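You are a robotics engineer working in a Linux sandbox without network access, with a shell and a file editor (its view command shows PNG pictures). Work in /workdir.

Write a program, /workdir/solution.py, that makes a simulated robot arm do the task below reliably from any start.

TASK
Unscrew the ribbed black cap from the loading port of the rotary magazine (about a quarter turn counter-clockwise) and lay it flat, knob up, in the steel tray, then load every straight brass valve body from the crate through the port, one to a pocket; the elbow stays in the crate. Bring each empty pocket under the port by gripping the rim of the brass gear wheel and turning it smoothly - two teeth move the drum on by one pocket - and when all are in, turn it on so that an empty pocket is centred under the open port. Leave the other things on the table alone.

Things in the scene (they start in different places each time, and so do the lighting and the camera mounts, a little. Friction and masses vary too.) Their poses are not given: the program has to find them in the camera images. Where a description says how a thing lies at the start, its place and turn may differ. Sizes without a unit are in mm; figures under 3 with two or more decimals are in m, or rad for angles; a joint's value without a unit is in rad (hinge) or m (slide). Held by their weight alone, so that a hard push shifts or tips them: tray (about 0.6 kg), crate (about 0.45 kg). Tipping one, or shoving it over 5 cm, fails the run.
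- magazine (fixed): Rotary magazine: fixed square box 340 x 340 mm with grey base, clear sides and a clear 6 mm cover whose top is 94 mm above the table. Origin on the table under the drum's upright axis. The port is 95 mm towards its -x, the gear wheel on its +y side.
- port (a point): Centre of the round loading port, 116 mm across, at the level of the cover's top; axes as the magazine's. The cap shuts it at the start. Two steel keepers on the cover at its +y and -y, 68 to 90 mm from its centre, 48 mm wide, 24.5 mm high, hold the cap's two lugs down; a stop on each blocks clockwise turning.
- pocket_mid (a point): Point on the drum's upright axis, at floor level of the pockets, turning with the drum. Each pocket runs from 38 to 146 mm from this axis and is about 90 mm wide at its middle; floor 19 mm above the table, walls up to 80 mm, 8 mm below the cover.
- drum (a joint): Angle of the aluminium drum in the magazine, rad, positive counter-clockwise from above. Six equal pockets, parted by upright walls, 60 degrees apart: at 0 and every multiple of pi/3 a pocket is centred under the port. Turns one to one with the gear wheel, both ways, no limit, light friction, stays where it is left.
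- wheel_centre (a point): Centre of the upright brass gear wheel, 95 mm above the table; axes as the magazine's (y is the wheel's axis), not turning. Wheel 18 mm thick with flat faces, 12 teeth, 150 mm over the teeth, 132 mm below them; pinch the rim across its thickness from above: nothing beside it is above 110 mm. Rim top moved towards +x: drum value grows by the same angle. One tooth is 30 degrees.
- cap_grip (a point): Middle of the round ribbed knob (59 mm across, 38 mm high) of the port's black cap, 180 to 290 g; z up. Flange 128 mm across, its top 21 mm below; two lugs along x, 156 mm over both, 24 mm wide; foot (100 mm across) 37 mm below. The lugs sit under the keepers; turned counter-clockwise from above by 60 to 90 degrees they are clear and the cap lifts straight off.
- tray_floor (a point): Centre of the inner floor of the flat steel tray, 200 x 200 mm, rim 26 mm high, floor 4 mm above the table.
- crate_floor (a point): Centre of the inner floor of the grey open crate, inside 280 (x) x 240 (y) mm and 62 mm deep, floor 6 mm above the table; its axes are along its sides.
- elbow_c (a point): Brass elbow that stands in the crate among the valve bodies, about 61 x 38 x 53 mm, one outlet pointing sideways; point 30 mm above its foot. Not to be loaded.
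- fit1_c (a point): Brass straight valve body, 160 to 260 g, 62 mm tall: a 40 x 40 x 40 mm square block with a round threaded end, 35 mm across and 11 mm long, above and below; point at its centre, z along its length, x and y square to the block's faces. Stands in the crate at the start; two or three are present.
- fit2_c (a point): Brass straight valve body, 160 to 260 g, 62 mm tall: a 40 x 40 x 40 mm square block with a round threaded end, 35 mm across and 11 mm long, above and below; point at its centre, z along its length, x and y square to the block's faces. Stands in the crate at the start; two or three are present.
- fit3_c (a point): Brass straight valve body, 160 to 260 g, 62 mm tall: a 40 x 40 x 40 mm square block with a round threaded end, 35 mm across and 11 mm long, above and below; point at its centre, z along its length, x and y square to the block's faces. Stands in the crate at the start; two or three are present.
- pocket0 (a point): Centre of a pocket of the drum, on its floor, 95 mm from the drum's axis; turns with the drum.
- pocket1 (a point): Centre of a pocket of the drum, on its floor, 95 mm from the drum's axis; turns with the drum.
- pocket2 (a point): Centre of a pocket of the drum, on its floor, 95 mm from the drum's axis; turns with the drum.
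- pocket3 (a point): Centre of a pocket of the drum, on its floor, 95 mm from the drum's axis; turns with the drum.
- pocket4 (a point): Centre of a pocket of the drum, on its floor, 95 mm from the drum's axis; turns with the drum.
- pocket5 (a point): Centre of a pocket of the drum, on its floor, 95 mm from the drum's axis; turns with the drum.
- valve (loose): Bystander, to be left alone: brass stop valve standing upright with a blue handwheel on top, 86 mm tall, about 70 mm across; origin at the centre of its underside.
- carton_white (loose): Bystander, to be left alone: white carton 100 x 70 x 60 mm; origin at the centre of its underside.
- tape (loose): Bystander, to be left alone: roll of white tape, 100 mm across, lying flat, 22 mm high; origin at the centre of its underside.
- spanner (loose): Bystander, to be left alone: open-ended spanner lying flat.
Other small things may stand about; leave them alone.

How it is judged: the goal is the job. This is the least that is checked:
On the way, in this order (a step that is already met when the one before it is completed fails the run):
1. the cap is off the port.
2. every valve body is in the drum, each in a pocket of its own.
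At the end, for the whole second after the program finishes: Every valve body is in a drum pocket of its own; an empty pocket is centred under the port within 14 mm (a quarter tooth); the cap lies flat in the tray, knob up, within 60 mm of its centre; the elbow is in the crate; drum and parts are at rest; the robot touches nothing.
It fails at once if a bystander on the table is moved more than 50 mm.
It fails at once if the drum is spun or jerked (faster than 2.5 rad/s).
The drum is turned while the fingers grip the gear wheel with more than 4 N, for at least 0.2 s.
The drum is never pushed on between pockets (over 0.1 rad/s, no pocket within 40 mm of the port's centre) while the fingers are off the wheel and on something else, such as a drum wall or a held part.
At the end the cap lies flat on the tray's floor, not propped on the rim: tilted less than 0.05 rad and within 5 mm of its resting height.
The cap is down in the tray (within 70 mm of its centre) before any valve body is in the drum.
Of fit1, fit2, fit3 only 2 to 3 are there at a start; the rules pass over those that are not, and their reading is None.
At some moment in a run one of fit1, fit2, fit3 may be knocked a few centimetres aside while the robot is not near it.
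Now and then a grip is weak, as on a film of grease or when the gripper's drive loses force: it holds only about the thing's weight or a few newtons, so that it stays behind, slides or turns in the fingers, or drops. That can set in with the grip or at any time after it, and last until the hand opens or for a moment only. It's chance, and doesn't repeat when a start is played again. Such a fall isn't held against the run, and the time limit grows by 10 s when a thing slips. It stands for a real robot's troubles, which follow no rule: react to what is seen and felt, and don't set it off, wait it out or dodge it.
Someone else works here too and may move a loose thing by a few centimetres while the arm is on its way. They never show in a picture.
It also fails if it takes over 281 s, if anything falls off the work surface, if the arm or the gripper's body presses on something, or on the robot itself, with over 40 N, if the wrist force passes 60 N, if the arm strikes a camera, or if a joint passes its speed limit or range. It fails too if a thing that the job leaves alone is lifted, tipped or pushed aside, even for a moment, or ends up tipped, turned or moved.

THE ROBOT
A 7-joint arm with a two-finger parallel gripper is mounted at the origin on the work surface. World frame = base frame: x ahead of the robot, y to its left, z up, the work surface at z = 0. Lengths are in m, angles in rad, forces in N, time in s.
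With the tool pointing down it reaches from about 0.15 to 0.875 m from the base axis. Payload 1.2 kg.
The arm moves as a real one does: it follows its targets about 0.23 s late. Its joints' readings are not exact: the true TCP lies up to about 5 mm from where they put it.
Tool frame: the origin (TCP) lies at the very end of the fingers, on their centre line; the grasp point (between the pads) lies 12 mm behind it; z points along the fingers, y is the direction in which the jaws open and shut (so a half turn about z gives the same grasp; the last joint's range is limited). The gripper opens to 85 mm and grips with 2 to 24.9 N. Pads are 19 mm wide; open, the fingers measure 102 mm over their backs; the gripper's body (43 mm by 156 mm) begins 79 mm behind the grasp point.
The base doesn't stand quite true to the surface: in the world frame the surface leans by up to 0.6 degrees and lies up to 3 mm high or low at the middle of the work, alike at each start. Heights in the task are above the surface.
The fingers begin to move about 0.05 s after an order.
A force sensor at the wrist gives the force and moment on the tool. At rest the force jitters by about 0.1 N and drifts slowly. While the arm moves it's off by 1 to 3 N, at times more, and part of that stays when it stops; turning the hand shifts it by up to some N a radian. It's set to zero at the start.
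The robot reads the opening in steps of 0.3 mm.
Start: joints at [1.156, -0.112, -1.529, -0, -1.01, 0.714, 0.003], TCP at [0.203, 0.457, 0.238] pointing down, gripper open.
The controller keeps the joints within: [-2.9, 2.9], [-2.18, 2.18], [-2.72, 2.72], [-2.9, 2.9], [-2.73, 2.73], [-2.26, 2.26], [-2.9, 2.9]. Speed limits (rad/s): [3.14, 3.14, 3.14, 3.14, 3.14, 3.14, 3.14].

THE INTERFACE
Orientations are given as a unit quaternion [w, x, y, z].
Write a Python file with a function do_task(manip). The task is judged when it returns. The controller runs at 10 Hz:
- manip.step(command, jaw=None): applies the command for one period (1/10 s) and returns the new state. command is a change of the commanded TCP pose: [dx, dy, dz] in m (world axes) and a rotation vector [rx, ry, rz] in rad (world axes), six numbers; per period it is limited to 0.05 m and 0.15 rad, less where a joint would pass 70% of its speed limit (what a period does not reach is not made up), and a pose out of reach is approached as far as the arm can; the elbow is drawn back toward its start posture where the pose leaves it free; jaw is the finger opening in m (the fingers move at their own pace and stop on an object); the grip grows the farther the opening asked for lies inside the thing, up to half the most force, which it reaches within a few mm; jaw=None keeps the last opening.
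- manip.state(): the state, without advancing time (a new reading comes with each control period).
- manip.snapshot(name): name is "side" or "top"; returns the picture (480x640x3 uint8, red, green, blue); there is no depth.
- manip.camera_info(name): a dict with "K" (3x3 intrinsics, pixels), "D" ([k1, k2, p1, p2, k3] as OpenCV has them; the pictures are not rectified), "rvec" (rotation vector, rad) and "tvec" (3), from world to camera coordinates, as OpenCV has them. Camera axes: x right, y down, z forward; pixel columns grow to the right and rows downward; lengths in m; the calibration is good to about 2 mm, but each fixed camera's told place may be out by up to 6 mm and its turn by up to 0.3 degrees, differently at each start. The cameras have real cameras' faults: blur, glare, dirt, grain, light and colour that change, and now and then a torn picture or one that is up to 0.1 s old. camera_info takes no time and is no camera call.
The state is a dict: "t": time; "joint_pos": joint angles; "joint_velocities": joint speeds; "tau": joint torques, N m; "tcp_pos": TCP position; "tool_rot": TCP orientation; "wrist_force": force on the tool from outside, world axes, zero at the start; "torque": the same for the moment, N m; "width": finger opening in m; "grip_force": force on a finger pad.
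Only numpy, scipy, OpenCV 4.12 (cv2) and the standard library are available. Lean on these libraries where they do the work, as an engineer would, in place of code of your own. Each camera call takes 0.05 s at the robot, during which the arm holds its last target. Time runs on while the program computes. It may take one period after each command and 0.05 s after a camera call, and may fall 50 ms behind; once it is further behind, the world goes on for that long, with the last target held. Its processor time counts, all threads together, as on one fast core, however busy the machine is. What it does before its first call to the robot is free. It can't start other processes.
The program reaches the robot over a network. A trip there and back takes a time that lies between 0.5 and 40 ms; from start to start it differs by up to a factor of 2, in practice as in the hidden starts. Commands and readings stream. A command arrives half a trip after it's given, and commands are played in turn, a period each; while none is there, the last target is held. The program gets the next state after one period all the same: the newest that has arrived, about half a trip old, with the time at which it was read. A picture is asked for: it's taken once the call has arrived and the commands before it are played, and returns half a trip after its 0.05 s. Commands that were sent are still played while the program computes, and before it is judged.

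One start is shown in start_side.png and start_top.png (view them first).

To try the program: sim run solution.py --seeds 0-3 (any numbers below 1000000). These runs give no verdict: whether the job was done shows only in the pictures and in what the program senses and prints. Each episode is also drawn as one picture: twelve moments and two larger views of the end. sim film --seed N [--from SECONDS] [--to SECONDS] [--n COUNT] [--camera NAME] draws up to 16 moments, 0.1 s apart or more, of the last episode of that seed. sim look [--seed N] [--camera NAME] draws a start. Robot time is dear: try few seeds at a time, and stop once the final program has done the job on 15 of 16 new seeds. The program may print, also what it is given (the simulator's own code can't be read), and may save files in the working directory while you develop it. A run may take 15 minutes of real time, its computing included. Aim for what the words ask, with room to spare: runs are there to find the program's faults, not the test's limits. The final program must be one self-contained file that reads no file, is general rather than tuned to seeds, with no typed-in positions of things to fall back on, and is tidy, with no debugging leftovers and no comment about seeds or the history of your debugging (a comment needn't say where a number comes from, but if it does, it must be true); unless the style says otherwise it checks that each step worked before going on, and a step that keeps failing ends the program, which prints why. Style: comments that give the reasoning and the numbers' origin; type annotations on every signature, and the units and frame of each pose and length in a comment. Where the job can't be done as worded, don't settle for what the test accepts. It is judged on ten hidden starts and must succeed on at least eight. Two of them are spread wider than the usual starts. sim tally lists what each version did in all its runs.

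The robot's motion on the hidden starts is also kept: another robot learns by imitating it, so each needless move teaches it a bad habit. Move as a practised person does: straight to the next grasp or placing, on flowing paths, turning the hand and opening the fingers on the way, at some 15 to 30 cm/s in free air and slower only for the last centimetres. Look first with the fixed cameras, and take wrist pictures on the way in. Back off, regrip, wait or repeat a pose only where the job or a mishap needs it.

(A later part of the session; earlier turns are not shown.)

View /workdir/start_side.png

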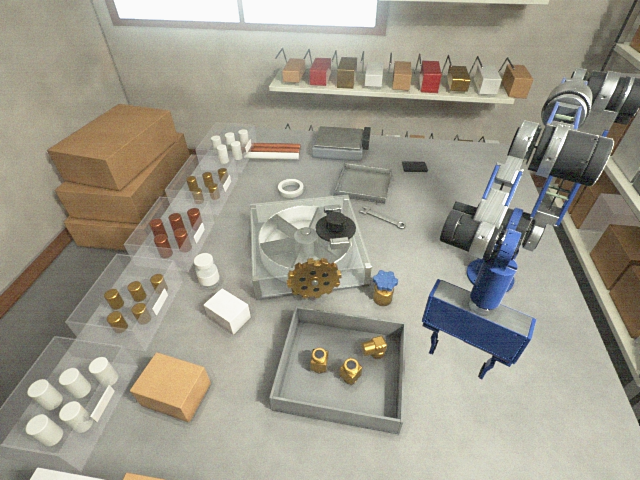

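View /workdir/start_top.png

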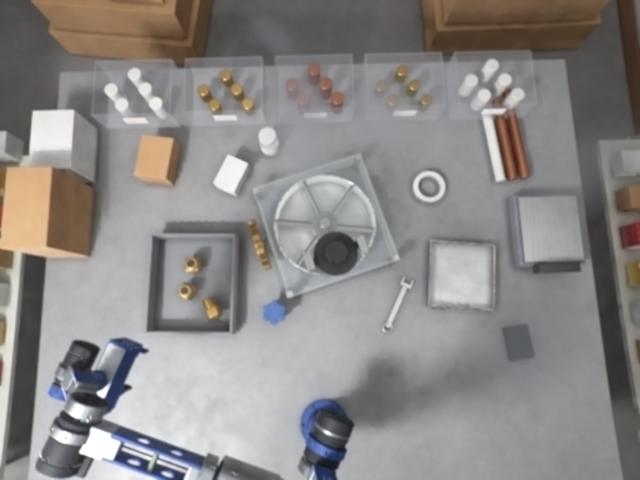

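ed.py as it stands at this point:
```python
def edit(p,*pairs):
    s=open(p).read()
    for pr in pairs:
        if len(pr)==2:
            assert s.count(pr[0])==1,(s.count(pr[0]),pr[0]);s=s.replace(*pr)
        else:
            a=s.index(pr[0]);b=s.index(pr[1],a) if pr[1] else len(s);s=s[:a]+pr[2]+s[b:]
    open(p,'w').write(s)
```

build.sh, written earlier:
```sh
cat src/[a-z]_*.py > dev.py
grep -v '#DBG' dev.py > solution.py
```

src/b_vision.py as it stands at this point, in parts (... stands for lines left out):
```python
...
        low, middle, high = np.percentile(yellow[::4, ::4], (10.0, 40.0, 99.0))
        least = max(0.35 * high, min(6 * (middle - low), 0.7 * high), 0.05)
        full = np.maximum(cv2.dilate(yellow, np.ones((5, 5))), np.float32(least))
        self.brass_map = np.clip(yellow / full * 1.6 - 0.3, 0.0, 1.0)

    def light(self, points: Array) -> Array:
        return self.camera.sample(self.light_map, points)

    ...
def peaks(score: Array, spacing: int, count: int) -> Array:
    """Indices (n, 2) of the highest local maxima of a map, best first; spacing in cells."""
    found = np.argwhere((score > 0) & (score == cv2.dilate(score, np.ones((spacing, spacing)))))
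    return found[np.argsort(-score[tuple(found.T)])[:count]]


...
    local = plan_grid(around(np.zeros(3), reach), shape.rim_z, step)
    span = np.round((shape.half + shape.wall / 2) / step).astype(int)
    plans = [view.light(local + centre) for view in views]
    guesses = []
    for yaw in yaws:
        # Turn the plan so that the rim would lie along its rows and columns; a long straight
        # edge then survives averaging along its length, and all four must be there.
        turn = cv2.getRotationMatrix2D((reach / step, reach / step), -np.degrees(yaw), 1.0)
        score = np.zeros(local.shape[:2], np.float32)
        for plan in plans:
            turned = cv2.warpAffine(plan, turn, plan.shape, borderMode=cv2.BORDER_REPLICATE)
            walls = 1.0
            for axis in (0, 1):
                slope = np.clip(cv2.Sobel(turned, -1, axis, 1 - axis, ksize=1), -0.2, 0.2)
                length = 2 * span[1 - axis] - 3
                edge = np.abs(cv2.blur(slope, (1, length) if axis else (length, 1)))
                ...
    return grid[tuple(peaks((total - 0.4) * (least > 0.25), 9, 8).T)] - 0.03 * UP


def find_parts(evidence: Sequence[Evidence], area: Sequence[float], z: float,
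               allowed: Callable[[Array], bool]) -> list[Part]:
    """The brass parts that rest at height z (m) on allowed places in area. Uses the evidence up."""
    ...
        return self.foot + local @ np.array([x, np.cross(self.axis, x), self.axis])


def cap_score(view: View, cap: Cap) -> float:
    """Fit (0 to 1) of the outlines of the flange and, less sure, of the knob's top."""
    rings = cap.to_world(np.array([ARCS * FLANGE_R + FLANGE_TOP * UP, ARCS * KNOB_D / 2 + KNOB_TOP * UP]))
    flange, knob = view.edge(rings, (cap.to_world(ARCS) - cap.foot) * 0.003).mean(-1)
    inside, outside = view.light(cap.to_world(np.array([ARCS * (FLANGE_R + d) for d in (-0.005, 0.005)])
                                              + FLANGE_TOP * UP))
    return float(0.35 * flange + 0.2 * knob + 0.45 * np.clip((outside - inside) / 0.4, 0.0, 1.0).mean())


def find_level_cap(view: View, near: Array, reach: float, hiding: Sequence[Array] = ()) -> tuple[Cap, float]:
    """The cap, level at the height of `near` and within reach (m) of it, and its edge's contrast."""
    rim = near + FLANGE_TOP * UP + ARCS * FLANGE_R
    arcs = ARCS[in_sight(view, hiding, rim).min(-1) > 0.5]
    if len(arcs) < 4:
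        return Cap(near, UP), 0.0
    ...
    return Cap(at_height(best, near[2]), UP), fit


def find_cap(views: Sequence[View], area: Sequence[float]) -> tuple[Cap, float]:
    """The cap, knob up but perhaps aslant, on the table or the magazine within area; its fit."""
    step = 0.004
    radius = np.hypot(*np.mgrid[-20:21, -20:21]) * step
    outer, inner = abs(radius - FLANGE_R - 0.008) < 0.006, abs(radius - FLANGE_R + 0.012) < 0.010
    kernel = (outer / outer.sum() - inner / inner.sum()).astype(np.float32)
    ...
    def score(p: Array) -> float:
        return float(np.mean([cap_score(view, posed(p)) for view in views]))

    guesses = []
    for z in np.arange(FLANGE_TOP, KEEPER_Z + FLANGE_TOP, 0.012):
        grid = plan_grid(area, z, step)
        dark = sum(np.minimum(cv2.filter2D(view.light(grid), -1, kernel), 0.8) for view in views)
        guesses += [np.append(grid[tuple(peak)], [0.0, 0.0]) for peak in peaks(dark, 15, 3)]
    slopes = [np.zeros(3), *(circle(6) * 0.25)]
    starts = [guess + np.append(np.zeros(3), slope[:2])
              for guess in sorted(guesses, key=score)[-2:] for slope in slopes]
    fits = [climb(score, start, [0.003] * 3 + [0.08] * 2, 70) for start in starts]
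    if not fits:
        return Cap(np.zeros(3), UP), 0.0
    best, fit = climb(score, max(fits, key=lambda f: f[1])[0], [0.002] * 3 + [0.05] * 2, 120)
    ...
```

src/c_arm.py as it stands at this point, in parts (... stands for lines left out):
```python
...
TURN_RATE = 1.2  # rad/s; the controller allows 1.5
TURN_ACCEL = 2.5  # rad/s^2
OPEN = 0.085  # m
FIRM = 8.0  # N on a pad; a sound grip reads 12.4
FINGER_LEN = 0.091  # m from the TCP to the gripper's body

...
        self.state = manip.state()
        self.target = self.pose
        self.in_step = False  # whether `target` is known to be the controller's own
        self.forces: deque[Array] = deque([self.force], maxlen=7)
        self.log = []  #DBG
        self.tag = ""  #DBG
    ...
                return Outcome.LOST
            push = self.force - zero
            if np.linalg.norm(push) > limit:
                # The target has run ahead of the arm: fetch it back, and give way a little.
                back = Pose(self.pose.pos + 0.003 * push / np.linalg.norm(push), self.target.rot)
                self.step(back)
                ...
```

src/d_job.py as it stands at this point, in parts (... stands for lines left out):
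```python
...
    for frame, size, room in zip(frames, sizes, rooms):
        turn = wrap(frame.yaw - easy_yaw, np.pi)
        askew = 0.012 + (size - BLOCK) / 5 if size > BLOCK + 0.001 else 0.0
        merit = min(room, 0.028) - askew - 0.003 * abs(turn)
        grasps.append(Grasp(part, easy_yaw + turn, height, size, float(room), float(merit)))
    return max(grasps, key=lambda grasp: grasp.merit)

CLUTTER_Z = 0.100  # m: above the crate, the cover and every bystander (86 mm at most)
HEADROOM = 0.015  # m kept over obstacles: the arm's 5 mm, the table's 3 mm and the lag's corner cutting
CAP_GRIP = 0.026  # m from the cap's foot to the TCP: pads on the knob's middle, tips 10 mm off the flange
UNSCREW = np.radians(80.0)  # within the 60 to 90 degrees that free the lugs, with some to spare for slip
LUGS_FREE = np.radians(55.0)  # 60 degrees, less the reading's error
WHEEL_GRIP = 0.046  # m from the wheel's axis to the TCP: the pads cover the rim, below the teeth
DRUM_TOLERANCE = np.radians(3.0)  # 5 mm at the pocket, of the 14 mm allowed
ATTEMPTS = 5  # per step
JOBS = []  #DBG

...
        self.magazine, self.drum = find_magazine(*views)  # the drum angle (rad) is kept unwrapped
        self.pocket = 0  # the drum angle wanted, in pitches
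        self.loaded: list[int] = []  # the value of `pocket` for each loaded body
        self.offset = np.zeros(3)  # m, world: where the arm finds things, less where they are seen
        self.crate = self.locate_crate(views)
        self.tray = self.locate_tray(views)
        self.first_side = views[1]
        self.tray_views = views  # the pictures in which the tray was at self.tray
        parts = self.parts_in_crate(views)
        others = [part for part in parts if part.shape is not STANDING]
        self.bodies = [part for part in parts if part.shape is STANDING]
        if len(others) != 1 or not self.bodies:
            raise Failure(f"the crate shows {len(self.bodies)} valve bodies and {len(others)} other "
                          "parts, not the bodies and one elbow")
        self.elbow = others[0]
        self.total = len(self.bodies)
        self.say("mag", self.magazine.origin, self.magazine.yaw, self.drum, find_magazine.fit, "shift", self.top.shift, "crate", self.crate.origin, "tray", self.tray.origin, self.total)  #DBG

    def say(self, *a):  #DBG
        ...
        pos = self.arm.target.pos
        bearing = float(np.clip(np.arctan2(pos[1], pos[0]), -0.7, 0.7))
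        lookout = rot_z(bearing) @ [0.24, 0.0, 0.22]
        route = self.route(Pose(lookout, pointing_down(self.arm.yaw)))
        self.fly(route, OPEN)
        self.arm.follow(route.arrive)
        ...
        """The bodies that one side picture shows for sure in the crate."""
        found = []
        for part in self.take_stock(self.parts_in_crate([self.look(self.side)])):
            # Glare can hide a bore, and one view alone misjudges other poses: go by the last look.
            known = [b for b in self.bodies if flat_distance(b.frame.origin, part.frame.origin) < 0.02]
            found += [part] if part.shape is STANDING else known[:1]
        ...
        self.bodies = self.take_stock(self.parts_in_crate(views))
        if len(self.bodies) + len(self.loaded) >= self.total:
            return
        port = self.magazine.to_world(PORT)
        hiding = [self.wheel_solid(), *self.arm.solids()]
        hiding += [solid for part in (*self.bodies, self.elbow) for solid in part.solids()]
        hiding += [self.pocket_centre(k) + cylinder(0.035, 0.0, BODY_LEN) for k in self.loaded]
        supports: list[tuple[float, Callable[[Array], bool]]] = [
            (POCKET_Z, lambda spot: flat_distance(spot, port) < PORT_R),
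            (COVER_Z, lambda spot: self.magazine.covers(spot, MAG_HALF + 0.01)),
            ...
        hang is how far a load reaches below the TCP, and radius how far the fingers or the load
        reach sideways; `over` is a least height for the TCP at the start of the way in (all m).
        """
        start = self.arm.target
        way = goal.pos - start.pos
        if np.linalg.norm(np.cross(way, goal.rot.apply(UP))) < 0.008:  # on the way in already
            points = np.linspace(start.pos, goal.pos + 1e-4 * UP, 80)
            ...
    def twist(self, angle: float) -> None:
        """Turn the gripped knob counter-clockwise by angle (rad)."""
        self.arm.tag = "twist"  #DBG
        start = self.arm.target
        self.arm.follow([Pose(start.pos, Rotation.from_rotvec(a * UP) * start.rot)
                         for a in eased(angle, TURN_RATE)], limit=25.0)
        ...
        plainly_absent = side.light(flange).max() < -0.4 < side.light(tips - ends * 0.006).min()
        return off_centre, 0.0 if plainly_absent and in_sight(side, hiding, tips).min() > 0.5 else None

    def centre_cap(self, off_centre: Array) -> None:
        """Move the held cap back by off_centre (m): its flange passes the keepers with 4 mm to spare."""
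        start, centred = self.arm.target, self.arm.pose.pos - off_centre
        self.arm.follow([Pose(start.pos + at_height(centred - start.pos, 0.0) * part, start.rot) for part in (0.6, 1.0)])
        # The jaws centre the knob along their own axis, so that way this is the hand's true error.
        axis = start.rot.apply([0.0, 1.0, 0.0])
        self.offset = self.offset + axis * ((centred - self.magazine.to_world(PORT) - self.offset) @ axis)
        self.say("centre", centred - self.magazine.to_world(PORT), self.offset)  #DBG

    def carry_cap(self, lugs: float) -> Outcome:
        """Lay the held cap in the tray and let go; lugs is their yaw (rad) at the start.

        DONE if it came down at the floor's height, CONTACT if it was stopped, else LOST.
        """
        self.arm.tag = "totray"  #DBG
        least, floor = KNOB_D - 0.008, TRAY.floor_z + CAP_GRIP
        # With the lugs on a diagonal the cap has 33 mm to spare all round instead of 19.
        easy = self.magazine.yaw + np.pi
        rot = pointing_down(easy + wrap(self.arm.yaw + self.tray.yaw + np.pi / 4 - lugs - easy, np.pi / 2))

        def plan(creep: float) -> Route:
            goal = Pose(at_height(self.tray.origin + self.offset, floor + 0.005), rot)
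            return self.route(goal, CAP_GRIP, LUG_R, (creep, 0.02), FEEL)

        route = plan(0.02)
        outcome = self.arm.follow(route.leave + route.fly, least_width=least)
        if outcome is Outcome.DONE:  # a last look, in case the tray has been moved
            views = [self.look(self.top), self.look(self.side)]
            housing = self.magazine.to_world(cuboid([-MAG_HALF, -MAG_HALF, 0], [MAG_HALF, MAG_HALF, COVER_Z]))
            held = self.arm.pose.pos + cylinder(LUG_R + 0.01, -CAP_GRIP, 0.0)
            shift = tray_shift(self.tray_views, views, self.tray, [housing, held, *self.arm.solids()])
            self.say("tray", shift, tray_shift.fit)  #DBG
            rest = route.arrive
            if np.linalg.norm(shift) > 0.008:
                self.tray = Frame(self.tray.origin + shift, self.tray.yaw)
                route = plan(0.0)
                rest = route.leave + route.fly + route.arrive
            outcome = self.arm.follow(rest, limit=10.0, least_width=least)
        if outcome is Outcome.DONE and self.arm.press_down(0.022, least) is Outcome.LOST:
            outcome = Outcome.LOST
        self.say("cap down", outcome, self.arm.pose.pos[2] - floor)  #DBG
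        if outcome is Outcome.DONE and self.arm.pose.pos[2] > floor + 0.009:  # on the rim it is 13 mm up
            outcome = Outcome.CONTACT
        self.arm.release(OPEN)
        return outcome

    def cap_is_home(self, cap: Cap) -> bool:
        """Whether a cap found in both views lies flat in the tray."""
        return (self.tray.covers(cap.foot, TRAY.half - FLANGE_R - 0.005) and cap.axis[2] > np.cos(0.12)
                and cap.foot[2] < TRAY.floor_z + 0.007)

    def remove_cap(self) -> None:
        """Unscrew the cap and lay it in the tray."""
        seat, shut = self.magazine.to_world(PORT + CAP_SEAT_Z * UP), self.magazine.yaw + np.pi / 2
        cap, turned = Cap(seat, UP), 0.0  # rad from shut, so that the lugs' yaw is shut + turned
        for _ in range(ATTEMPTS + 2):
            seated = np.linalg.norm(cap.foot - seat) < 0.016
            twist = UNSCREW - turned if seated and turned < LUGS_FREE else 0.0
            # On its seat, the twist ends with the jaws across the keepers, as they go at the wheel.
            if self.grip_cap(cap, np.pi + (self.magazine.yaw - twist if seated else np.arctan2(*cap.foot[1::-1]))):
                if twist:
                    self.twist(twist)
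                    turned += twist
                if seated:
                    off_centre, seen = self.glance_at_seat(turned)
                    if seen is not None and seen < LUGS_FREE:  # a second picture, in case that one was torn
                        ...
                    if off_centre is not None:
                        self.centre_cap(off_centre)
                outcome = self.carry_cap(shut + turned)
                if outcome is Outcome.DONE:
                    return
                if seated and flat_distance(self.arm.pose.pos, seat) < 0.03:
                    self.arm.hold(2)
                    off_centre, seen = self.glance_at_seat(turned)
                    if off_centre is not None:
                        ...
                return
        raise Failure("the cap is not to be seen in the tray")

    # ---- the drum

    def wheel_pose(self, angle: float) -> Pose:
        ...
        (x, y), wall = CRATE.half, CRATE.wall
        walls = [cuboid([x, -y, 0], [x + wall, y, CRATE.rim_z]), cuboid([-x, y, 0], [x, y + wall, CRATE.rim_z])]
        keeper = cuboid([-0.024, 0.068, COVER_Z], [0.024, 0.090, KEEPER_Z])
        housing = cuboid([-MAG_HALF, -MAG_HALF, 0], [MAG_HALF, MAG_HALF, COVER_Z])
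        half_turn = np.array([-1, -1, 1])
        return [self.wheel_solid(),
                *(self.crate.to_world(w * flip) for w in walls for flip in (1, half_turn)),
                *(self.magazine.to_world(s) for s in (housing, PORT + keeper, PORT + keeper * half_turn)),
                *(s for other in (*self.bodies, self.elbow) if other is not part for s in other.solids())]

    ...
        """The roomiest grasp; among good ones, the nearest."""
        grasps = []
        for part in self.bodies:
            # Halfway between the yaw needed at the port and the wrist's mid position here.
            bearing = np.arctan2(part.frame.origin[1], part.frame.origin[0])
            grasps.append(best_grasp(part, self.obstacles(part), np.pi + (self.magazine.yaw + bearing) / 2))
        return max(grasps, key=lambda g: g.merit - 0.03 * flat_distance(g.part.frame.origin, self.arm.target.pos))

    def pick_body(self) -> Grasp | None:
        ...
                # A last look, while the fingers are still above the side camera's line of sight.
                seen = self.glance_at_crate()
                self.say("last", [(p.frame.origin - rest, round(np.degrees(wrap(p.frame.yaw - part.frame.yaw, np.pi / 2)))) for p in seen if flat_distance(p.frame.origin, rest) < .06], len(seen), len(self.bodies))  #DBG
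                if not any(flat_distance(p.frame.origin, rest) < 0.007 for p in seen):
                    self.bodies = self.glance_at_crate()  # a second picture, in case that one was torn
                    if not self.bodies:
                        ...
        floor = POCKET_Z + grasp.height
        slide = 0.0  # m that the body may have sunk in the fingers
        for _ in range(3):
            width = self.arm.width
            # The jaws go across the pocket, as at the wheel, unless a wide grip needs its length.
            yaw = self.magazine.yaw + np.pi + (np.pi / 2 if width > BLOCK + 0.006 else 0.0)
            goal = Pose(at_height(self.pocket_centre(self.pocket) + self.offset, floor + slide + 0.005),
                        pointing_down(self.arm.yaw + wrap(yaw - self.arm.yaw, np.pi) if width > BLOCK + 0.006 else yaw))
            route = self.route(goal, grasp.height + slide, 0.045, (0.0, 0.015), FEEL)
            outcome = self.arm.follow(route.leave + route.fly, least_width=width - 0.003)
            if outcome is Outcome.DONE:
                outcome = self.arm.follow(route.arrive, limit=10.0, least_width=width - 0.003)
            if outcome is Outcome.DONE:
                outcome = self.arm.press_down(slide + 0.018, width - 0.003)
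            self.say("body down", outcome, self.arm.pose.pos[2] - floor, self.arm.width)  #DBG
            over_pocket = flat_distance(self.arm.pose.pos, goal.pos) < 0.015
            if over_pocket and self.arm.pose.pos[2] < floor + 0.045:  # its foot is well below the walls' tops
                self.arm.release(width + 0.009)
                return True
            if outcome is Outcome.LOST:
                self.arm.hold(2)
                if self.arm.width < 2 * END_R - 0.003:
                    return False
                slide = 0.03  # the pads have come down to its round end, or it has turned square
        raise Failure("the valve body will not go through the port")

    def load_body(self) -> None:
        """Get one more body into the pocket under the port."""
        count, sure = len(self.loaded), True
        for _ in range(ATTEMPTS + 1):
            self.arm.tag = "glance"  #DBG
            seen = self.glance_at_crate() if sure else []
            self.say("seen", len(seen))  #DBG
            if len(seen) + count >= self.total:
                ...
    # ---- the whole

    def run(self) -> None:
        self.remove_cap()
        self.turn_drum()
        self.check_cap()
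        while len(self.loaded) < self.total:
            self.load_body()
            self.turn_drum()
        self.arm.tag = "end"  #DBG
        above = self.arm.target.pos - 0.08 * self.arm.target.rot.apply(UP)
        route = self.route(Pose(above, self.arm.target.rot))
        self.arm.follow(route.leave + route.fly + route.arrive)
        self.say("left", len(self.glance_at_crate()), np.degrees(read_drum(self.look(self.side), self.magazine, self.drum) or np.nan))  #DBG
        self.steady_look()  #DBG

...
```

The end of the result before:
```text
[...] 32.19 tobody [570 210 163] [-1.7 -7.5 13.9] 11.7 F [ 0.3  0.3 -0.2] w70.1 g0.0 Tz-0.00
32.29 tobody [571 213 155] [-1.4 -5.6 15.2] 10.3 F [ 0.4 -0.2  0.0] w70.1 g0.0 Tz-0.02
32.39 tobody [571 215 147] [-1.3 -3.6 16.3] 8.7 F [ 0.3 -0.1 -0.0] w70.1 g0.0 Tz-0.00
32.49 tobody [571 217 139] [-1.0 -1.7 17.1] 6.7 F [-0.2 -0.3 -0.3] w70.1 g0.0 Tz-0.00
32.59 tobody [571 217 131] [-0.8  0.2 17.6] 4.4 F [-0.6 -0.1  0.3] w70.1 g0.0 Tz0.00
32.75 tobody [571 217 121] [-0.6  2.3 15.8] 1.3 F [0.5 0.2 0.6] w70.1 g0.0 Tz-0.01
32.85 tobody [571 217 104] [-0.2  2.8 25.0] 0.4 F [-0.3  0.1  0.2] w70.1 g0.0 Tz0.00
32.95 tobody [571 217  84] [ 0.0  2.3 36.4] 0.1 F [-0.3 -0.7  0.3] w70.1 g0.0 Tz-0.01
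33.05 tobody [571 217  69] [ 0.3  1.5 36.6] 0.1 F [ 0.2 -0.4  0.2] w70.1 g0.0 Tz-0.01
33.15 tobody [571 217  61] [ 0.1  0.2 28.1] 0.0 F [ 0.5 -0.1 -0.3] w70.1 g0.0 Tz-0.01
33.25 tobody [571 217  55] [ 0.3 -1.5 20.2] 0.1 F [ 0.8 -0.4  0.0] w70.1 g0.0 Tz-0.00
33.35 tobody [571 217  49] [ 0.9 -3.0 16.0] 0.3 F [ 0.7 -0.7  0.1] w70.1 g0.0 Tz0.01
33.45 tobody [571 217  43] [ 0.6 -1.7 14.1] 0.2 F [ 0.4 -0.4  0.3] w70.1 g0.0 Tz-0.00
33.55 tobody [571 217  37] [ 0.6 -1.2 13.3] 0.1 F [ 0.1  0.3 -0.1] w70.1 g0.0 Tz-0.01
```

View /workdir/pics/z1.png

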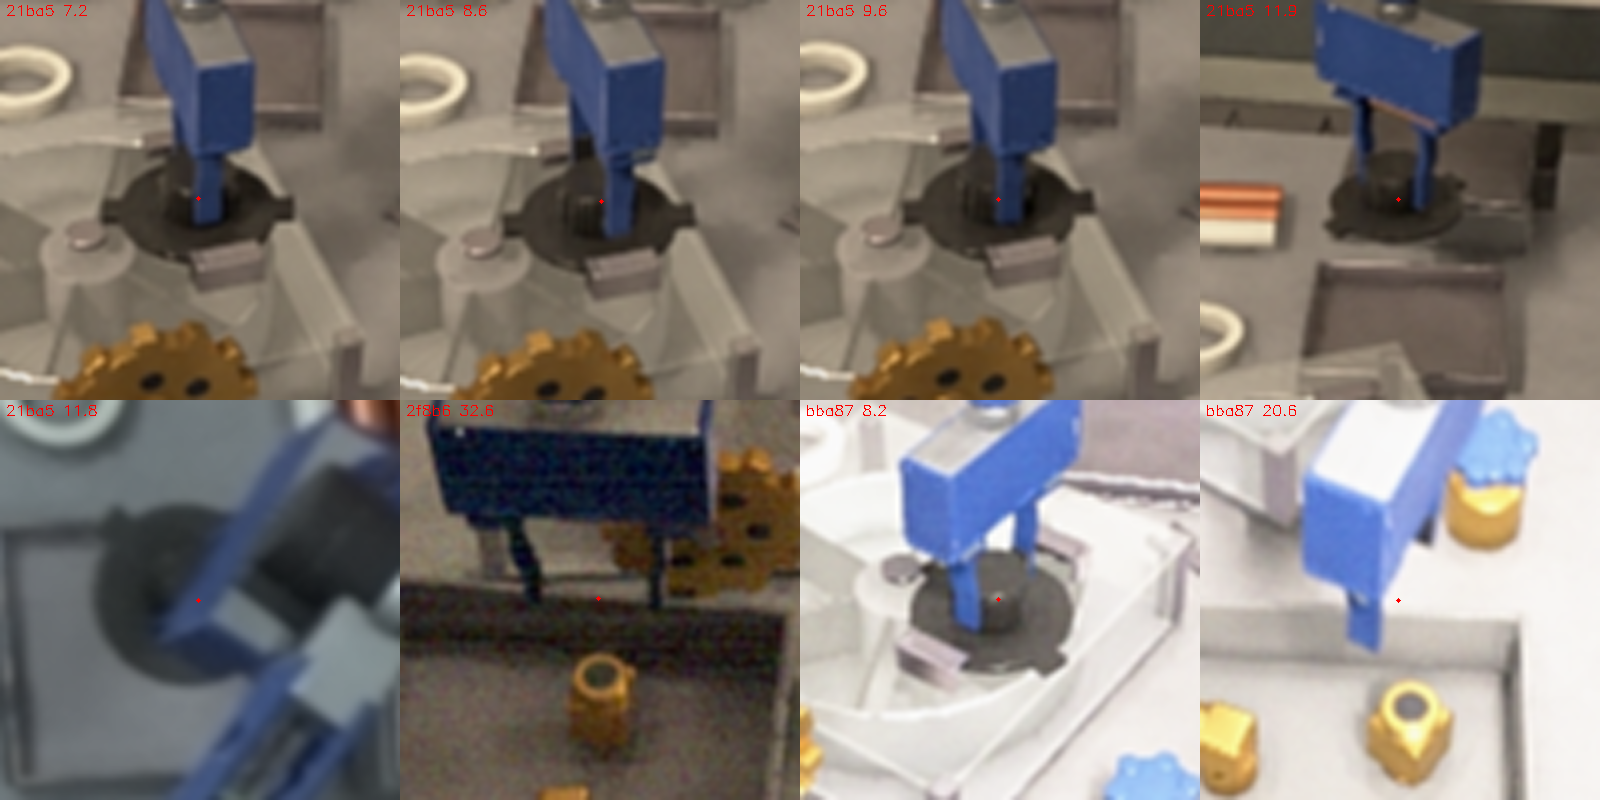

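```bash
cd /workdir; cat > t11.py <<'E'
import pickle,numpy as np
from scipy.spatial.transform import Rotation as R
np.set_printoptions(precision=2,suppress=True,floatmode='fixed')
for n,a,b,yaw in(('1757d',7.0,7.8,.11),('21ba5',7.3,8.2,.44),('2f8b6',7.7,8.4,.12)):
    for tag,p,q,j,s in pickle.load(open(f'logs/{n}.pkl','rb'))[0]:
        if a<s['t']<b:
            M=R.from_euler('z',-yaw);print(n,'%.2f'%s['t'],s['tcp_pos'][2].round(4),M.apply(s['wrist_force']),M.apply(s['torque']))
from dev import *
def L(i): return pickle.load(open(f'data/g_{i}.pkl','rb'))
for i in range(0,16,2):
    d=L(i);vs=[View(Camera(c,d[c+'_info']),d[c][0]) for c in('top','side')]
    m,dr=find_magazine(*vs)
    tray,ts=find_box(vs,TRAY,(0.2,0.75,-0.6,0.),np.arange(-np.pi/4,np.pi/4,0.09),lambda p:flat_distance(p,m.origin)>0.26)
    import time;t=time.time();c,f=find_cap(vs,WORK_AREA)
    print(i,'empty %.2f'%find_level_cap(vs[0],at_height(tray.origin,.004),.048)[1],(c.foot-m.to_world(PORT))*1e3,c.axis,'%.2f'%f,'%.1fs'%(time.time()-t))
E
python3 t11.py
```

```text
1757d 7.08 0.1134 [-1.04 -1.44  4.02] [-0.14  0.12 -0.09]
1757d 7.23 0.1134 [-1.40 -3.42  2.65] [-0.49  0.22 -0.12]
1757d 7.33 0.1135 [-1.44 -4.16 -1.24] [-0.84  0.19 -0.10]
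1757d 7.43 0.1152 [-1.24 -5.17 -3.17] [-1.13  0.21 -0.09]
1757d 7.53 0.1229 [-2.06 -4.09 -3.91] [-0.90  0.36 -0.02]
1757d 7.63 0.1336 [ -0.03  -0.48 -11.01] [-0.63 -0.17  0.03]
1757d 7.73 0.1481 [-1.08 -1.53  0.20] [-0.19  0.09  0.00]
21ba5 7.35 0.1135 [-0.28 -1.26  3.40] [-0.08  0.07 -0.03]
21ba5 7.45 0.1135 [ 0.04 -0.95  2.68] [-0.23  0.01 -0.00]
21ba5 7.55 0.1136 [ 0.14 -1.09 -0.59] [-0.23 -0.00  0.00]
21ba5 7.65 0.1144 [ 0.60  0.61 -2.10] [ 0.12 -0.10  0.00]
21ba5 7.75 0.1168 [-0.30 -0.01 -3.01] [ 0.01 -0.01  0.00]
21ba5 7.85 0.1235 [-0.57  1.14 -8.56] [-0.16  0.02  0.01]
21ba5 7.95 0.128 [  0.45   1.34 -13.49] [-0.36 -0.13 -0.04]
21ba5 8.05 0.1369 [-0.85 -1.25 -3.72] [-0.10  0.07  0.01]
21ba5 8.15 0.1425 [-0.17 -0.40 -1.74] [-0.01  0.01 -0.02]
2f8b6 7.72 0.1135 [0.00 0.99 3.75] [-0.29  0.06 -0.03]
2f8b6 7.83 0.1136 [0.93 0.46 2.57] [-0.31 -0.04 -0.01]
2f8b6 7.92 0.1139 [ 0.95  1.04 -0.60] [-0.08 -0.07  0.03]
2f8b6 8.03 0.1144 [ 0.32  0.74 -2.17] [ 0.00  0.03 -0.01]
2f8b6 8.12 0.1172 [-0.41  0.59 -2.97] [ 0.05  0.10 -0.00]
2f8b6 8.22 0.1244 [ 0.60  0.67 -2.37] [ 0.03 -0.01  0.00]
2f8b6 8.32 0.134 [ 0.30  0.86 -2.43] [0.01 0.00 0.00]
0 empty 0.04 [ 0.15 -2.32 83.38] [-0.01  0.06  1.00] 0.88 3.2s
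2 empty 0.06 [ 0.21 -0.54 85.99] [-0.03  0.08  1.00] 0.91 3.3s
4 empty 0.06 [ 0.06 -2.69 79.72] [-0.02  0.05  1.00] 0.88 3.3s
6 empty 0.04 [ 0.24 -3.86 81.37] [-0.03  0.07  1.00] 0.90 3.3s
8 empty 0.06 [-1.58 -0.71 84.64] [-0.00  0.06  1.00] 0.84 3.3s
10 empty 0.06 [-0.61 -2.81 81.18] [0.01 0.09 1.00] 0.89 3.1s
12 empty 0.07 [ 3.71 -0.98 39.75] [ 0.01 -0.03  1.00] 0.76 3.3s
14 empty 0.07 [ 0.33 -1.98 80.99] [-0.04  0.07  1.00] 0.78 3.3s
```

```bash
cd /workdir; python3 - <<'E'
from ed import edit
edit('src/a_head.py',("LUG_R =","FLANGE_THICK = 0.007  # measured\nLUG_R ="))
edit('src/b_vision.py',
("def cap_score","def find_level_cap",'''def cap_score(view: View, cap: Cap) -> float:
    """Fit (0 to 1) of the outlines of the flange and, less sure, of the knob's top."""
    out = cap.to_world(ARCS) - cap.foot
    # On the camera's side the flange's outline is its lower edge.
    lower = (out @ (view.camera.centre - cap.foot) > 0)[..., None] * FLANGE_THICK
    flange = cap.foot + out * FLANGE_R + cap.axis * (FLANGE_TOP - lower)
    knob = cap.foot + out * KNOB_D / 2 + cap.axis * KNOB_TOP
    edges = view.edge(np.array([flange, knob]), out * 0.003).mean(-1)
    inside, outside = view.light(np.array([flange - out * 0.004, flange + out * 0.004]))
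    return float(edges @ [0.35, 0.2] + 0.45 * np.clip((outside - inside) / 0.6, 0.0, 1.0).mean())


'''),
("def find_cap(","    step = 0.004\n    radius",'''def find_cap(views: Sequence[View], magazine: Frame) -> tuple[Cap, float]:
    """The cap, knob up but perhaps aslant, on the magazine or down on the table, and its fit."""
'''),
("    guesses = []\n    for z in np.arange(FLANGE_TOP","    if not fits:",'''    guesses = []
    for z in (0.0, 0.015, 0.035, CAP_SEAT_Z, COVER_Z + 0.008):  # heights at which its foot can rest
        grid = plan_grid(WORK_AREA, z + FLANGE_TOP, step)
        dark = sum(np.clip(cv2.filter2D(view.light(grid), -1, kernel), 0.0, 0.8) for view in views)
        places = grid[tuple(peaks(dark, 15, 3).T)]
        guesses += [np.append(place, [0.0, 0.0]) for place in places
                    if magazine.covers(place, MAG_HALF + 0.005) == (z >= CAP_SEAT_Z)]
    slopes = np.vstack([np.zeros(3), circle(4) * 0.25])[:, :2]
    fits = [climb(score, np.append(guess[:3], slope), [0.003] * 3 + [0.08] * 2, 60)
            for guess in sorted(guesses, key=score)[-2:] for slope in slopes]
'''))
edit('src/c_arm.py',
("        self.forces: deque","        self.push = np.zeros(3)  # N, world: what stopped the last move that met something\n        self.moment = np.zeros(3)  # N m, world, about the TCP, at that time\n        self.forces: deque"),
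("                # The target has run ahead","                self.push = push\n                self.moment = self.state[\"torque\"] + np.cross(self.pose.rot.apply(-SENSOR_BACK * UP), self.force)\n                # The target has run ahead"),
("FIRM = 8.0","SENSOR_BACK = 0.22  # m from the TCP to the force sensor, measured from moments and side forces\nFIRM = 8.0"),
)
edit('src/d_job.py',
("min(room, 0.028) - askew - 0.003 * abs(turn)","min(room, 0.024) - askew - 0.005 * abs(turn)"),
("        self.offset = np.zeros(3)  # m, world: where the arm finds things, less where they are seen\n",
 "        self.offset = ARM_OFFSET.copy()  # refined by touch at the cap and the wheel\n"),
("ATTEMPTS = 5","# m, world: where the arm finds things less where the cameras see them; the mean of trial runs.\nARM_OFFSET = np.array([-0.003, -0.0035, 0.0])\nATTEMPTS = 5"),
("        route = self.route(Pose(lookout, pointing_down(self.arm.yaw)))","        route = self.route(Pose(lookout, pointing_down(self.arm.yaw)), hang=0.045)  # over what fell, too"),
("            # Glare can hide a bore","        return found",'''            known = min(self.bodies, key=lambda body: flat_distance(body.frame.origin, part.frame.origin),
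                        default=part)
            moved = flat_distance(known.frame.origin, part.frame.origin)
            if part.shape is STANDING:  # unless it has changed, the earlier look with both views is better
                turned = abs(wrap(known.frame.yaw - part.frame.yaw, STANDING.period))
                found.append(known if known.shape is STANDING and moved < 0.006 and turned < 0.3 else part)
            elif known is not part and moved < 0.02:  # glare can hide a bore, and one view misjudges the rest
                found.append(known)
'''),
("            # Halfway between the yaw","        return max(grasps, key=lambda g: g.merit - 0.03",'''            # The yaw needed at the port, leaning to the wrist's mid position here to stay in its range.
            bearing = np.arctan2(part.frame.origin[1], part.frame.origin[0])
            easy_yaw = np.pi + 0.7 * self.magazine.yaw + 0.3 * bearing
            grasps.append(best_grasp(part, self.obstacles(part), easy_yaw))
'''),
("rest) < 0.007 for","rest) < 0.009 for"),
("    def centre_cap","    def cap_is_home",'''    def centre_cap(self, off_centre: Array) -> None:
        """Take note of the held cap's offset (m, world): its flange passes the keepers with 4 mm to spare."""
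        axis = rot_z(self.magazine.yaw)[:, 1]
        centred = self.arm.pose.pos - off_centre
        # The jaws centre the knob across the keepers, so that way this is the hand's true error.
        self.offset = self.offset + axis * ((centred - self.magazine.to_world(PORT) - self.offset) @ axis)
        self.say("centre", centred - self.magazine.to_world(PORT), self.offset)  #DBG
        # The arm overshoots small moves, so it goes only part of the way, and not for a trifle.
        if abs(off_centre @ axis) > 0.002:
            self.arm.step(Pose(self.arm.target.pos - 0.6 * axis * (off_centre @ axis), self.arm.target.rot))

    def carry_cap(self, lugs: float) -> Outcome:
        """Lay the held cap in the tray and let go; lugs is their yaw (rad) at the start.

        DONE if it came down at the floor's height, CONTACT if it was stopped, else LOST.
        """
        self.arm.tag = "totray"  #DBG
        least, floor = KNOB_D - 0.008, TRAY.floor_z + CAP_GRIP
        # With the lugs on a diagonal the cap has 33 mm to spare all round instead of 19.
        easy = self.magazine.yaw + np.pi
        rot = pointing_down(easy + wrap(self.arm.yaw + self.tray.yaw + np.pi / 4 - lugs - easy, np.pi / 2))

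        def plan(hang: float, creep: float) -> Route:
            goal = Pose(at_height(self.tray.origin + self.offset, floor + 0.005), rot)
            return self.route(goal, hang, LUG_R, (creep, 0.02), FEEL)

        for tries in range(3):
            route = plan(CAP_GRIP + 0.015 * tries, 0.02)  # after a knock, allow for its having sunk
            outcome = self.arm.follow(route.leave + route.fly, limit=9.0, least_width=least)
            if outcome is not Outcome.CONTACT:
                break
            self.say("snag", self.arm.push, self.arm.moment)  #DBG
            if self.arm.push[2] < -5.0:  # the flange has caught under a keeper; the moment tells which
                along, across = rot_z(self.magazine.yaw).T[:2]
                away = across * np.sign(self.arm.moment @ along) * 0.003
                self.arm.step(Pose(self.arm.target.pos + away, self.arm.target.rot))
        if outcome is Outcome.DONE:
            if self.tray_has_moved():
                route = plan(CAP_GRIP, 0.0)
                outcome = self.arm.follow(route.leave + route.fly, least_width=least)
        if outcome is Outcome.DONE:
            outcome = self.arm.follow(route.arrive, limit=10.0, least_width=least)
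        if outcome is Outcome.DONE and self.arm.press_down(0.022, least) is Outcome.LOST:
            outcome = Outcome.LOST
        self.say("cap down", outcome, self.arm.pose.pos[2] - floor)  #DBG
        if outcome is Outcome.DONE and self.arm.pose.pos[2] > floor + 0.008:  # on the rim it is 13 mm up
            outcome = Outcome.CONTACT
        self.arm.release(OPEN)
        return outcome

    def tray_has_moved(self) -> bool:
        """A last look with the cap over the tray; follows the tray if someone has shifted it."""
        views = [self.look(self.top), self.look(self.side)]
        held = self.arm.pose.pos + cylinder(LUG_R + 0.01, -CAP_GRIP, 0.0)
        housing = self.magazine.to_world(HOUSING)
        seen = self.tray_seen.origin + tray_shift(self.tray_views, views, self.tray_seen,
                                                  [housing, held, *self.arm.solids()])
        self.say("tray", seen - self.tray.origin, tray_shift.fit)  #DBG
        if flat_distance(seen, self.tray.origin) < 0.008:
            return False
        self.tray = Frame(seen, self.tray.yaw)
        return True

'''),
("        if outcome is Outcome.DONE:\n            if self.tray_has_moved():\n                route = plan(CAP_GRIP, 0.0)\n                outcome = self.arm.follow(route.leave + route.fly, least_width=least)\n",
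 "        if outcome is Outcome.DONE and self.tray_has_moved():\n            route = plan(CAP_GRIP, 0.0)\n            outcome = self.arm.follow(route.leave + route.fly, least_width=least)\n"),
("        self.tray_views = views  # the pictures in which the tray was at self.tray\n","        self.tray_views, self.tray_seen = views, self.tray  # a clear look at the tray, and its place then\n"),
("        housing = cuboid([-MAG_HALF, -MAG_HALF, 0], [MAG_HALF, MAG_HALF, COVER_Z])\n",""),
("for s in (housing, PORT","for s in (HOUSING, PORT"),
("CAP_GRIP = 0.026","HOUSING = cuboid([-MAG_HALF, -MAG_HALF, 0.0], [MAG_HALF, MAG_HALF, COVER_Z])  # m, magazine frame\nCAP_GRIP = 0.026"),
("    def cap_is_home","    # ---- the drum",'''    def search_cap(self) -> tuple[Cap | None, float | None]:
        """After a mishap: the cap (None if it lies well in the tray) and its lugs' yaw (rad) if seen."""
        views = self.look_from_aside()
        self.tray = refine_box(views, self.tray, TRAY)[0]
        self.tray_views, self.tray_seen = views, self.tray
        cap, fit = find_cap(views, self.magazine)
        self.say("cap found", cap.foot, cap.axis, fit, self.tray.origin)  #DBG
        if fit < 0.5:
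            raise Failure("the cap was dropped and is not to be seen knob up")
        # On the rim it would be tilted by 0.1 rad or more, with its foot 6 mm or more too high.
        if (self.tray.covers(cap.foot, TRAY.half - FLANGE_R - 0.008) and cap.axis[2] > np.cos(0.08)
                and cap.foot[2] < TRAY.floor_z + 0.006):
            return None, None
        return cap, find_lugs(views[0], cap)

    def bring_cap_to_tray(self, cap: Cap | None) -> None:
        """Unscrew the cap if need be and lay it in the tray; without a given cap, look for it first."""
        seat, shut = self.magazine.to_world(PORT + CAP_SEAT_Z * UP), self.magazine.yaw + np.pi / 2
        turned = UNSCREW if cap is None else 0.0  # rad from shut, so that the lugs' yaw is shut + turned
        for _ in range(ATTEMPTS + 2):
            if cap is None:
                cap, lugs = self.search_cap()
                if cap is None:
                    return
                turned = turned if lugs is None else (lugs - shut) % np.pi
            seated = flat_distance(cap.foot, seat) < 0.012 and cap.foot[2] < COVER_Z and cap.axis[2] > np.cos(0.1)
            twist = UNSCREW - turned if seated and turned < LUGS_FREE else 0.0
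            # On its seat, the twist ends with the jaws across the keepers, as they go at the wheel.
            yaw = np.pi + (self.magazine.yaw - twist if seated else np.arctan2(cap.foot[1], cap.foot[0]))
            if not self.grip_cap(cap, yaw):
                cap = None
                continue
            if twist:
                self.twist(twist)
                turned += twist
            if seated:
                off_centre, seen = self.glance_at_seat(turned)
                if seen is not None and seen < LUGS_FREE:  # a second picture, in case that one was torn
                    off_centre, seen = self.glance_at_seat(turned)
                turned = turned if seen is None else seen
                if turned < LUGS_FREE:  # the knob has turned in the fingers
                    self.arm.release(OPEN)
                    continue
                if off_centre is not None:
                    self.centre_cap(off_centre)
            outcome = self.carry_cap(shut + turned)
            if outcome is Outcome.DONE:
                return
            cap = None
            if seated and flat_distance(self.arm.pose.pos, seat) < 0.04:  # it may just have stayed behind
                self.arm.hold(2)
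                off_centre, seen = self.glance_at_seat(turned)
                cap = None if off_centre is None else Cap(seat + off_centre, UP)
                if seen is None and outcome is Outcome.CONTACT:  # the keepers still hold its lugs
                    turned = np.radians(15.0)
        raise Failure("the cap could not be brought into the tray")

    def check_cap(self) -> None:
        """With the arm at the wheel, make sure that the cap is where it was laid, or fetch it back."""
        for _ in range(2):
            cap, fit = find_level_cap(self.look(self.top), at_height(self.tray.origin, TRAY.floor_z), 0.045)
            self.say("cap check", cap.foot - self.tray.origin, fit)  #DBG
            if fit > 0.12 and self.tray.covers(cap.foot, TRAY.half - FLANGE_R):  # a bare tray gives 0.06
                return
        self.bring_cap_to_tray(None)

'''),
("        start = self.arm.target\n        self.arm.follow([Pose(start.pos, Rotation.from_rotvec(a * UP) * start.rot)","        # A millimetre up takes the cap's weight, so that it neither rubs nor is held off centre.\n        start = Pose(at_height(self.arm.target.pos, self.arm.pose.pos[2] + 0.001), self.arm.target.rot)\n        self.arm.follow([Pose(start.pos, Rotation.from_rotvec(a * UP) * start.rot)"),
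("        self.remove_cap()\n","        self.bring_cap_to_tray(Cap(self.magazine.to_world(PORT + CAP_SEAT_Z * UP), UP))\n"),
("        self.arm.tag = \"end\"","        self.say(\"left\"",'''        self.check_cap()
        self.arm.tag = "end"  #DBG
        above = self.arm.target.pos - 0.08 * self.arm.target.rot.apply(UP)
        route = self.route(Pose(above, self.arm.target.rot))
        self.arm.follow(route.leave + route.fly + route.arrive)
'''),
("            width = self.arm.width\n            # The jaws go","            self.say(\"body down\"",'''            # The jaws go across the pocket, as at the wheel, unless a wide grip needs its length.
            yaw = self.magazine.yaw + np.pi
            if self.arm.width > BLOCK + 0.008:
                yaw += np.copysign(np.pi / 2, wrap(self.arm.yaw - yaw))
            goal = Pose(at_height(self.pocket_centre(self.pocket) + self.offset, floor + slide + 0.005),
                        pointing_down(yaw))
            route = self.route(goal, grasp.height + slide, 0.045, (0.0, 0.015), FEEL)
            least = min(self.arm.width, BLOCK) - 0.003
            outcome = self.arm.follow(route.leave + route.fly, least_width=least)
            if outcome is Outcome.DONE:
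                outcome = self.arm.follow(route.arrive, limit=10.0, least_width=least)
            if outcome is Outcome.DONE:
                outcome = self.arm.press_down(slide + 0.018, least)
'''),
("            over_pocket = flat","    def load_body",'''            if outcome is Outcome.LOST:
                self.arm.hold(2)
            over_pocket = flat_distance(self.arm.pose.pos, goal.pos) < 0.015
            # That low, its foot is well below the walls' tops, so that it can only be in the pocket.
            if over_pocket and self.arm.pose.pos[2] < floor + 0.045:
                self.arm.release(max(self.arm.width, BLOCK) + 0.009)
                return True
            if self.arm.width < 2 * END_R - 0.003:
                return False
            slide = 0.025  # it has sunk until the pads hold its round end, or far enough to knock
        raise Failure("the valve body will not go through the port")

'''),
)
# stop valve as an obstacle for stray bodies
edit('src/b_vision.py',("        self.brass_map = np.clip(yellow / full * 1.6 - 0.3, 0.0, 1.0)\n","        self.brass_map = np.clip(yellow / full * 1.6 - 0.3, 0.0, 1.0)\n        self.blue_map = (blue - red) / (blue + 0.15)\n"),
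("def find_parts(",'''def find_stop_valve(top: View, hiding: Sequence[Array]) -> list[Array]:
    """The bystander with the blue handwheel as a solid (m, world), if it is to be seen."""
    grid = plan_grid(WORK_AREA, 0.080, 0.005)
    blue = top.camera.sample(top.blue_map, grid) * in_sight(top, hiding, grid)
    blob = cv2.GaussianBlur(blue, (0, 0), 3) - cv2.GaussianBlur(blue, (0, 0), 12)
    return [at_height(grid[tuple(peak)], 0.0) + cylinder(0.040, 0.0, 0.086) for peak in peaks(blob - 0.06, 15, 3)]


def find_parts('''))
edit('src/d_job.py',("        return [self.wheel_solid(),\n","        return [self.wheel_solid(), *self.bystanders,\n"),
("        self.elbow = others[0]\n","        self.elbow = others[0]\n        self.bystanders: list[Array] = []  # solids (m, world); only a body outside the crate is near one\n"),
("        port = self.magazine.to_world(PORT)\n        hiding = [self.wheel_solid(), *self.arm.solids()]\n","        port = self.magazine.to_world(PORT)\n        self.bystanders = find_stop_valve(views[0], self.arm.solids())\n        self.say(\"valve\", [b.mean(0) for b in self.bystanders])  #DBG\n        hiding = [self.wheel_solid(), *self.arm.solids(), *self.bystanders]\n"))
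E
sh build.sh; sed -i 's/find_cap(vs,WORK_AREA)/find_cap(vs,m)/' t11.py; python3 t11.py | tail -8
cat > fault.py <<'E'
# test harness: appended to dev.py; forces drops by opening the jaws at a chosen place
_do=do_task
def do_task(manip):
    class W:
        def __init__(s): s.n=0;s.todo=list(FAULTS);s.until=-1;s.jaw=0.085;s.w=0
        def __getattr__(s,k): return getattr(manip,k)
        def step(s,cmd,jaw=None):
            s.n+=1;j=JOBS[-1]
            if jaw is not None: s.jaw=jaw
            if s.todo and s.n>s.until+10 and s.todo[0][0]==j.arm.tag and s.todo[0][1](j,j.arm.pose.pos):
                f=s.todo.pop(0);s.until=s.n+f[2];s.w=j.arm.width+.007;j.say('FAULT',f[0],j.arm.pose.pos)
            if not s.todo and STOP(j): raise Failure('test over')
            st=manip.step(cmd,s.w if s.n<s.until else s.jaw)
            return st
    _do(W())
E
cat > mk.sh <<'E'
# usage: mk.sh out "FAULTS" "STOP"
(cat dev.py fault.py; echo "FAULTS=$2"; echo "STOP=lambda j:$3") > $1
E
sh mk.sh f1.py "[('totray',lambda j,p:flat_distance(p,j.magazine.to_world(PORT))>DIST[0],2),('toport',lambda j,p:flat_distance(p,j.magazine.to_world(PORT))<DIST[1],2)]" "len(j.loaded)>=1"; echo "DIST=(0.06,0.2)" >> f1.py
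time sim run f1.py --seeds 7-8 | tee out1.txt | grep -v "grip 0.0.. 12\| mid \|fit 0\|fit 1"
```

```text
0 empty 0.04 [ 0.44 -1.44 83.05] [-0.02  0.01  1.00] 0.79 1.6s
2 empty 0.06 [ 1.26  1.67 86.75] [-0.05 -0.02  1.00] 0.81 1.6s
4 empty 0.06 [ 0.34 -0.66 83.35] [-0.03  0.00  1.00] 0.80 1.6s
6 empty 0.04 [ 0.10 -1.75 83.32] [-0.03  0.02  1.00] 0.83 1.6s
8 empty 0.06 [-1.15  0.10 86.05] [-0.02  0.02  1.00] 0.73 1.6s
10 empty 0.06 [ 0.01 -0.64 82.85] [-0.00  0.03  1.00] 0.79 1.5s
12 empty 0.07 [ 0.39 -2.92 83.47] [-0.02  0.05  1.00] 0.68 1.5s
14 empty 0.07 [ 0.10 -0.83 83.50] [0.00 0.03 1.00] 0.68 1.6s
seed 7: ran (43.08 s, 0.95 s of it while the program computed)
  peaks (forces smoothed over 0.04 s; joint_speed as a share of its limit): {'wrist_N': 5.43, 'joint_speed': 0.58}; upsets: ['fit2 knocked at 31.2 s']
  printed:
    0.8 mag [ 0.5939 -0.1434  0.    ] 0.123 0.379 6.979 shift [-0.0002 -0.0014  0.    ] crate [0.4223 0.3693 0.    ] tray [ 0.5414 -0.4489  0.    ] 3
    7.5 seat [-0.0017 -0.0014  0.    ] 0.333 0.257 lugs 0.000 0.442
    7.5 centre [-0.0004 -0.0013  0.1135] [-0.0032 -0.0016  0.    ]
    8.8 FAULT totray [ 0.5092 -0.2391  0.1861]
    9.3 cap down Outcome.LOST 0.153
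    12.4 cap found [ 0.5317 -0.4025  0.0123] [-0.0056 -0.1206  0.9927] 0.549 [ 0.538  -0.4462  0.    ]
    18.0 tray [0. 0. 0.] (np.float32(4.9399705), np.float32(4.9399705), array([0, 0]))
    19.8 cap down Outcome.DONE -0.001
    24.0 offset -1.839
    25.4 drum -0.714 0.796
    25.6 cap check [ 0.0001 -0.0013  0.004 ] 0.229
    25.7 seen 3
    25.7 grasp [0.4563 0.3268 0.006 ] 218.329 0.040 0.032 True
    27.5 last [(array([0., 0., 0.]), 0)] 3 3
    31.3 FAULT toport [0.4796 0.0271 0.2164]
    31.7 body down Outcome.LOST 0.162 0.033
    32.0 seen 2
    33.9 valve [array([0.355, 0.13 , 0.043]), array([ 0.845, -0.665,  0.043]), array([0.845, 0.36 , 0.043])]
    33.9 strays [(array([ 0.4304, -0.0581,  0.094 ]), 347, False), (array([ 0.7639, -0.6328,  0.    ]), 115, False), (array([ 0.8999, -0.6171,  0.    ]), 98, True)]
    33.9 grasp [0.3436 0.3094 0.006 ] 115.704 0.040 0.027 True
    35.8 last [(array([0., 0., 0.]), 0)] 2 3
    37.4 grip 0.042 11.711
    41.6 body down Outcome.CONTACT 0.002 0.042
    stopped: test over
    log 4140d
seed 8: ran (49.48 s, 2.88 s of it while the program computed)
  peaks (forces smoothed over 0.04 s; joint_speed as a share of its limit): {'wrist_N': 14.15, 'joint_speed': 0.34}; upsets: ['tray was moved 16 mm at 9.4 s', 'fit2 knocked at 16.1 s']
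  printed:
    0.8 mag [ 0.5575 -0.0993  0.    ] 0.299 0.500 7.214 shift [0.0014 0.0025 0.    ] crate [0.5134 0.354  0.    ] tray [ 0.5618 -0.4162  0.    ] 2
    7.4 seat [-0.0065 -0.0059  0.    ] 0.220 0.164 lugs 77.886 0.431
    7.4 centre [0.0039 0.0068 0.1137] [-0.0053  0.0039  0.    ]
    8.8 FAULT totray [ 0.4898 -0.2075  0.1865]
    9.3 cap down Outcome.LOST 0.153
    12.3 cap found [ 0.5747 -0.4474  0.0233] [0.1867 0.2887 0.939 ] 0.586 [ 0.5579 -0.4145  0.    ]
    16.2 grip 0.044 4.301
    16.7 grip 0.044 6.027
    20.7 cap found [ 0.5676 -0.4762  0.0209] [-0.4904  0.3617  0.7929] 0.533 [ 0.5557 -0.4089  0.    ]
    26.9 cap found [ 0.5737 -0.4934  0.0193] [0.1314 0.5368 0.8334] 0.517 [ 0.5629 -0.4197  0.    ]
    33.8 cap found [ 0.5432 -0.5098  0.0171] [-0.4729  0.2812  0.835 ] 0.511 [ 0.572  -0.4099  0.    ]
    40.2 cap found [ 0.5502 -0.503   0.0537] [-0.1305  0.717   0.6848] 0.536 [ 0.5729 -0.4382  0.    ]
    44.1 grip 0.044 0.000
    44.6 grip 0.044 0.000
    48.2 cap found [ 0.5389 -0.5199  0.0312] [-0.1453  0.5008  0.8533] 0.499 [ 0.5681 -0.4273  0.    ]
    stopped: the cap was dropped and is not to be seen knob up
    log 3aa25
seed 7 drawn, picture: /workdir/pics/film_25_7.png
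seed 8 drawn, picture: /workdir/pics/film_25_8.png
2 run

real	3m14.544s
user	0m0.070s
sys	0m0.013s
```

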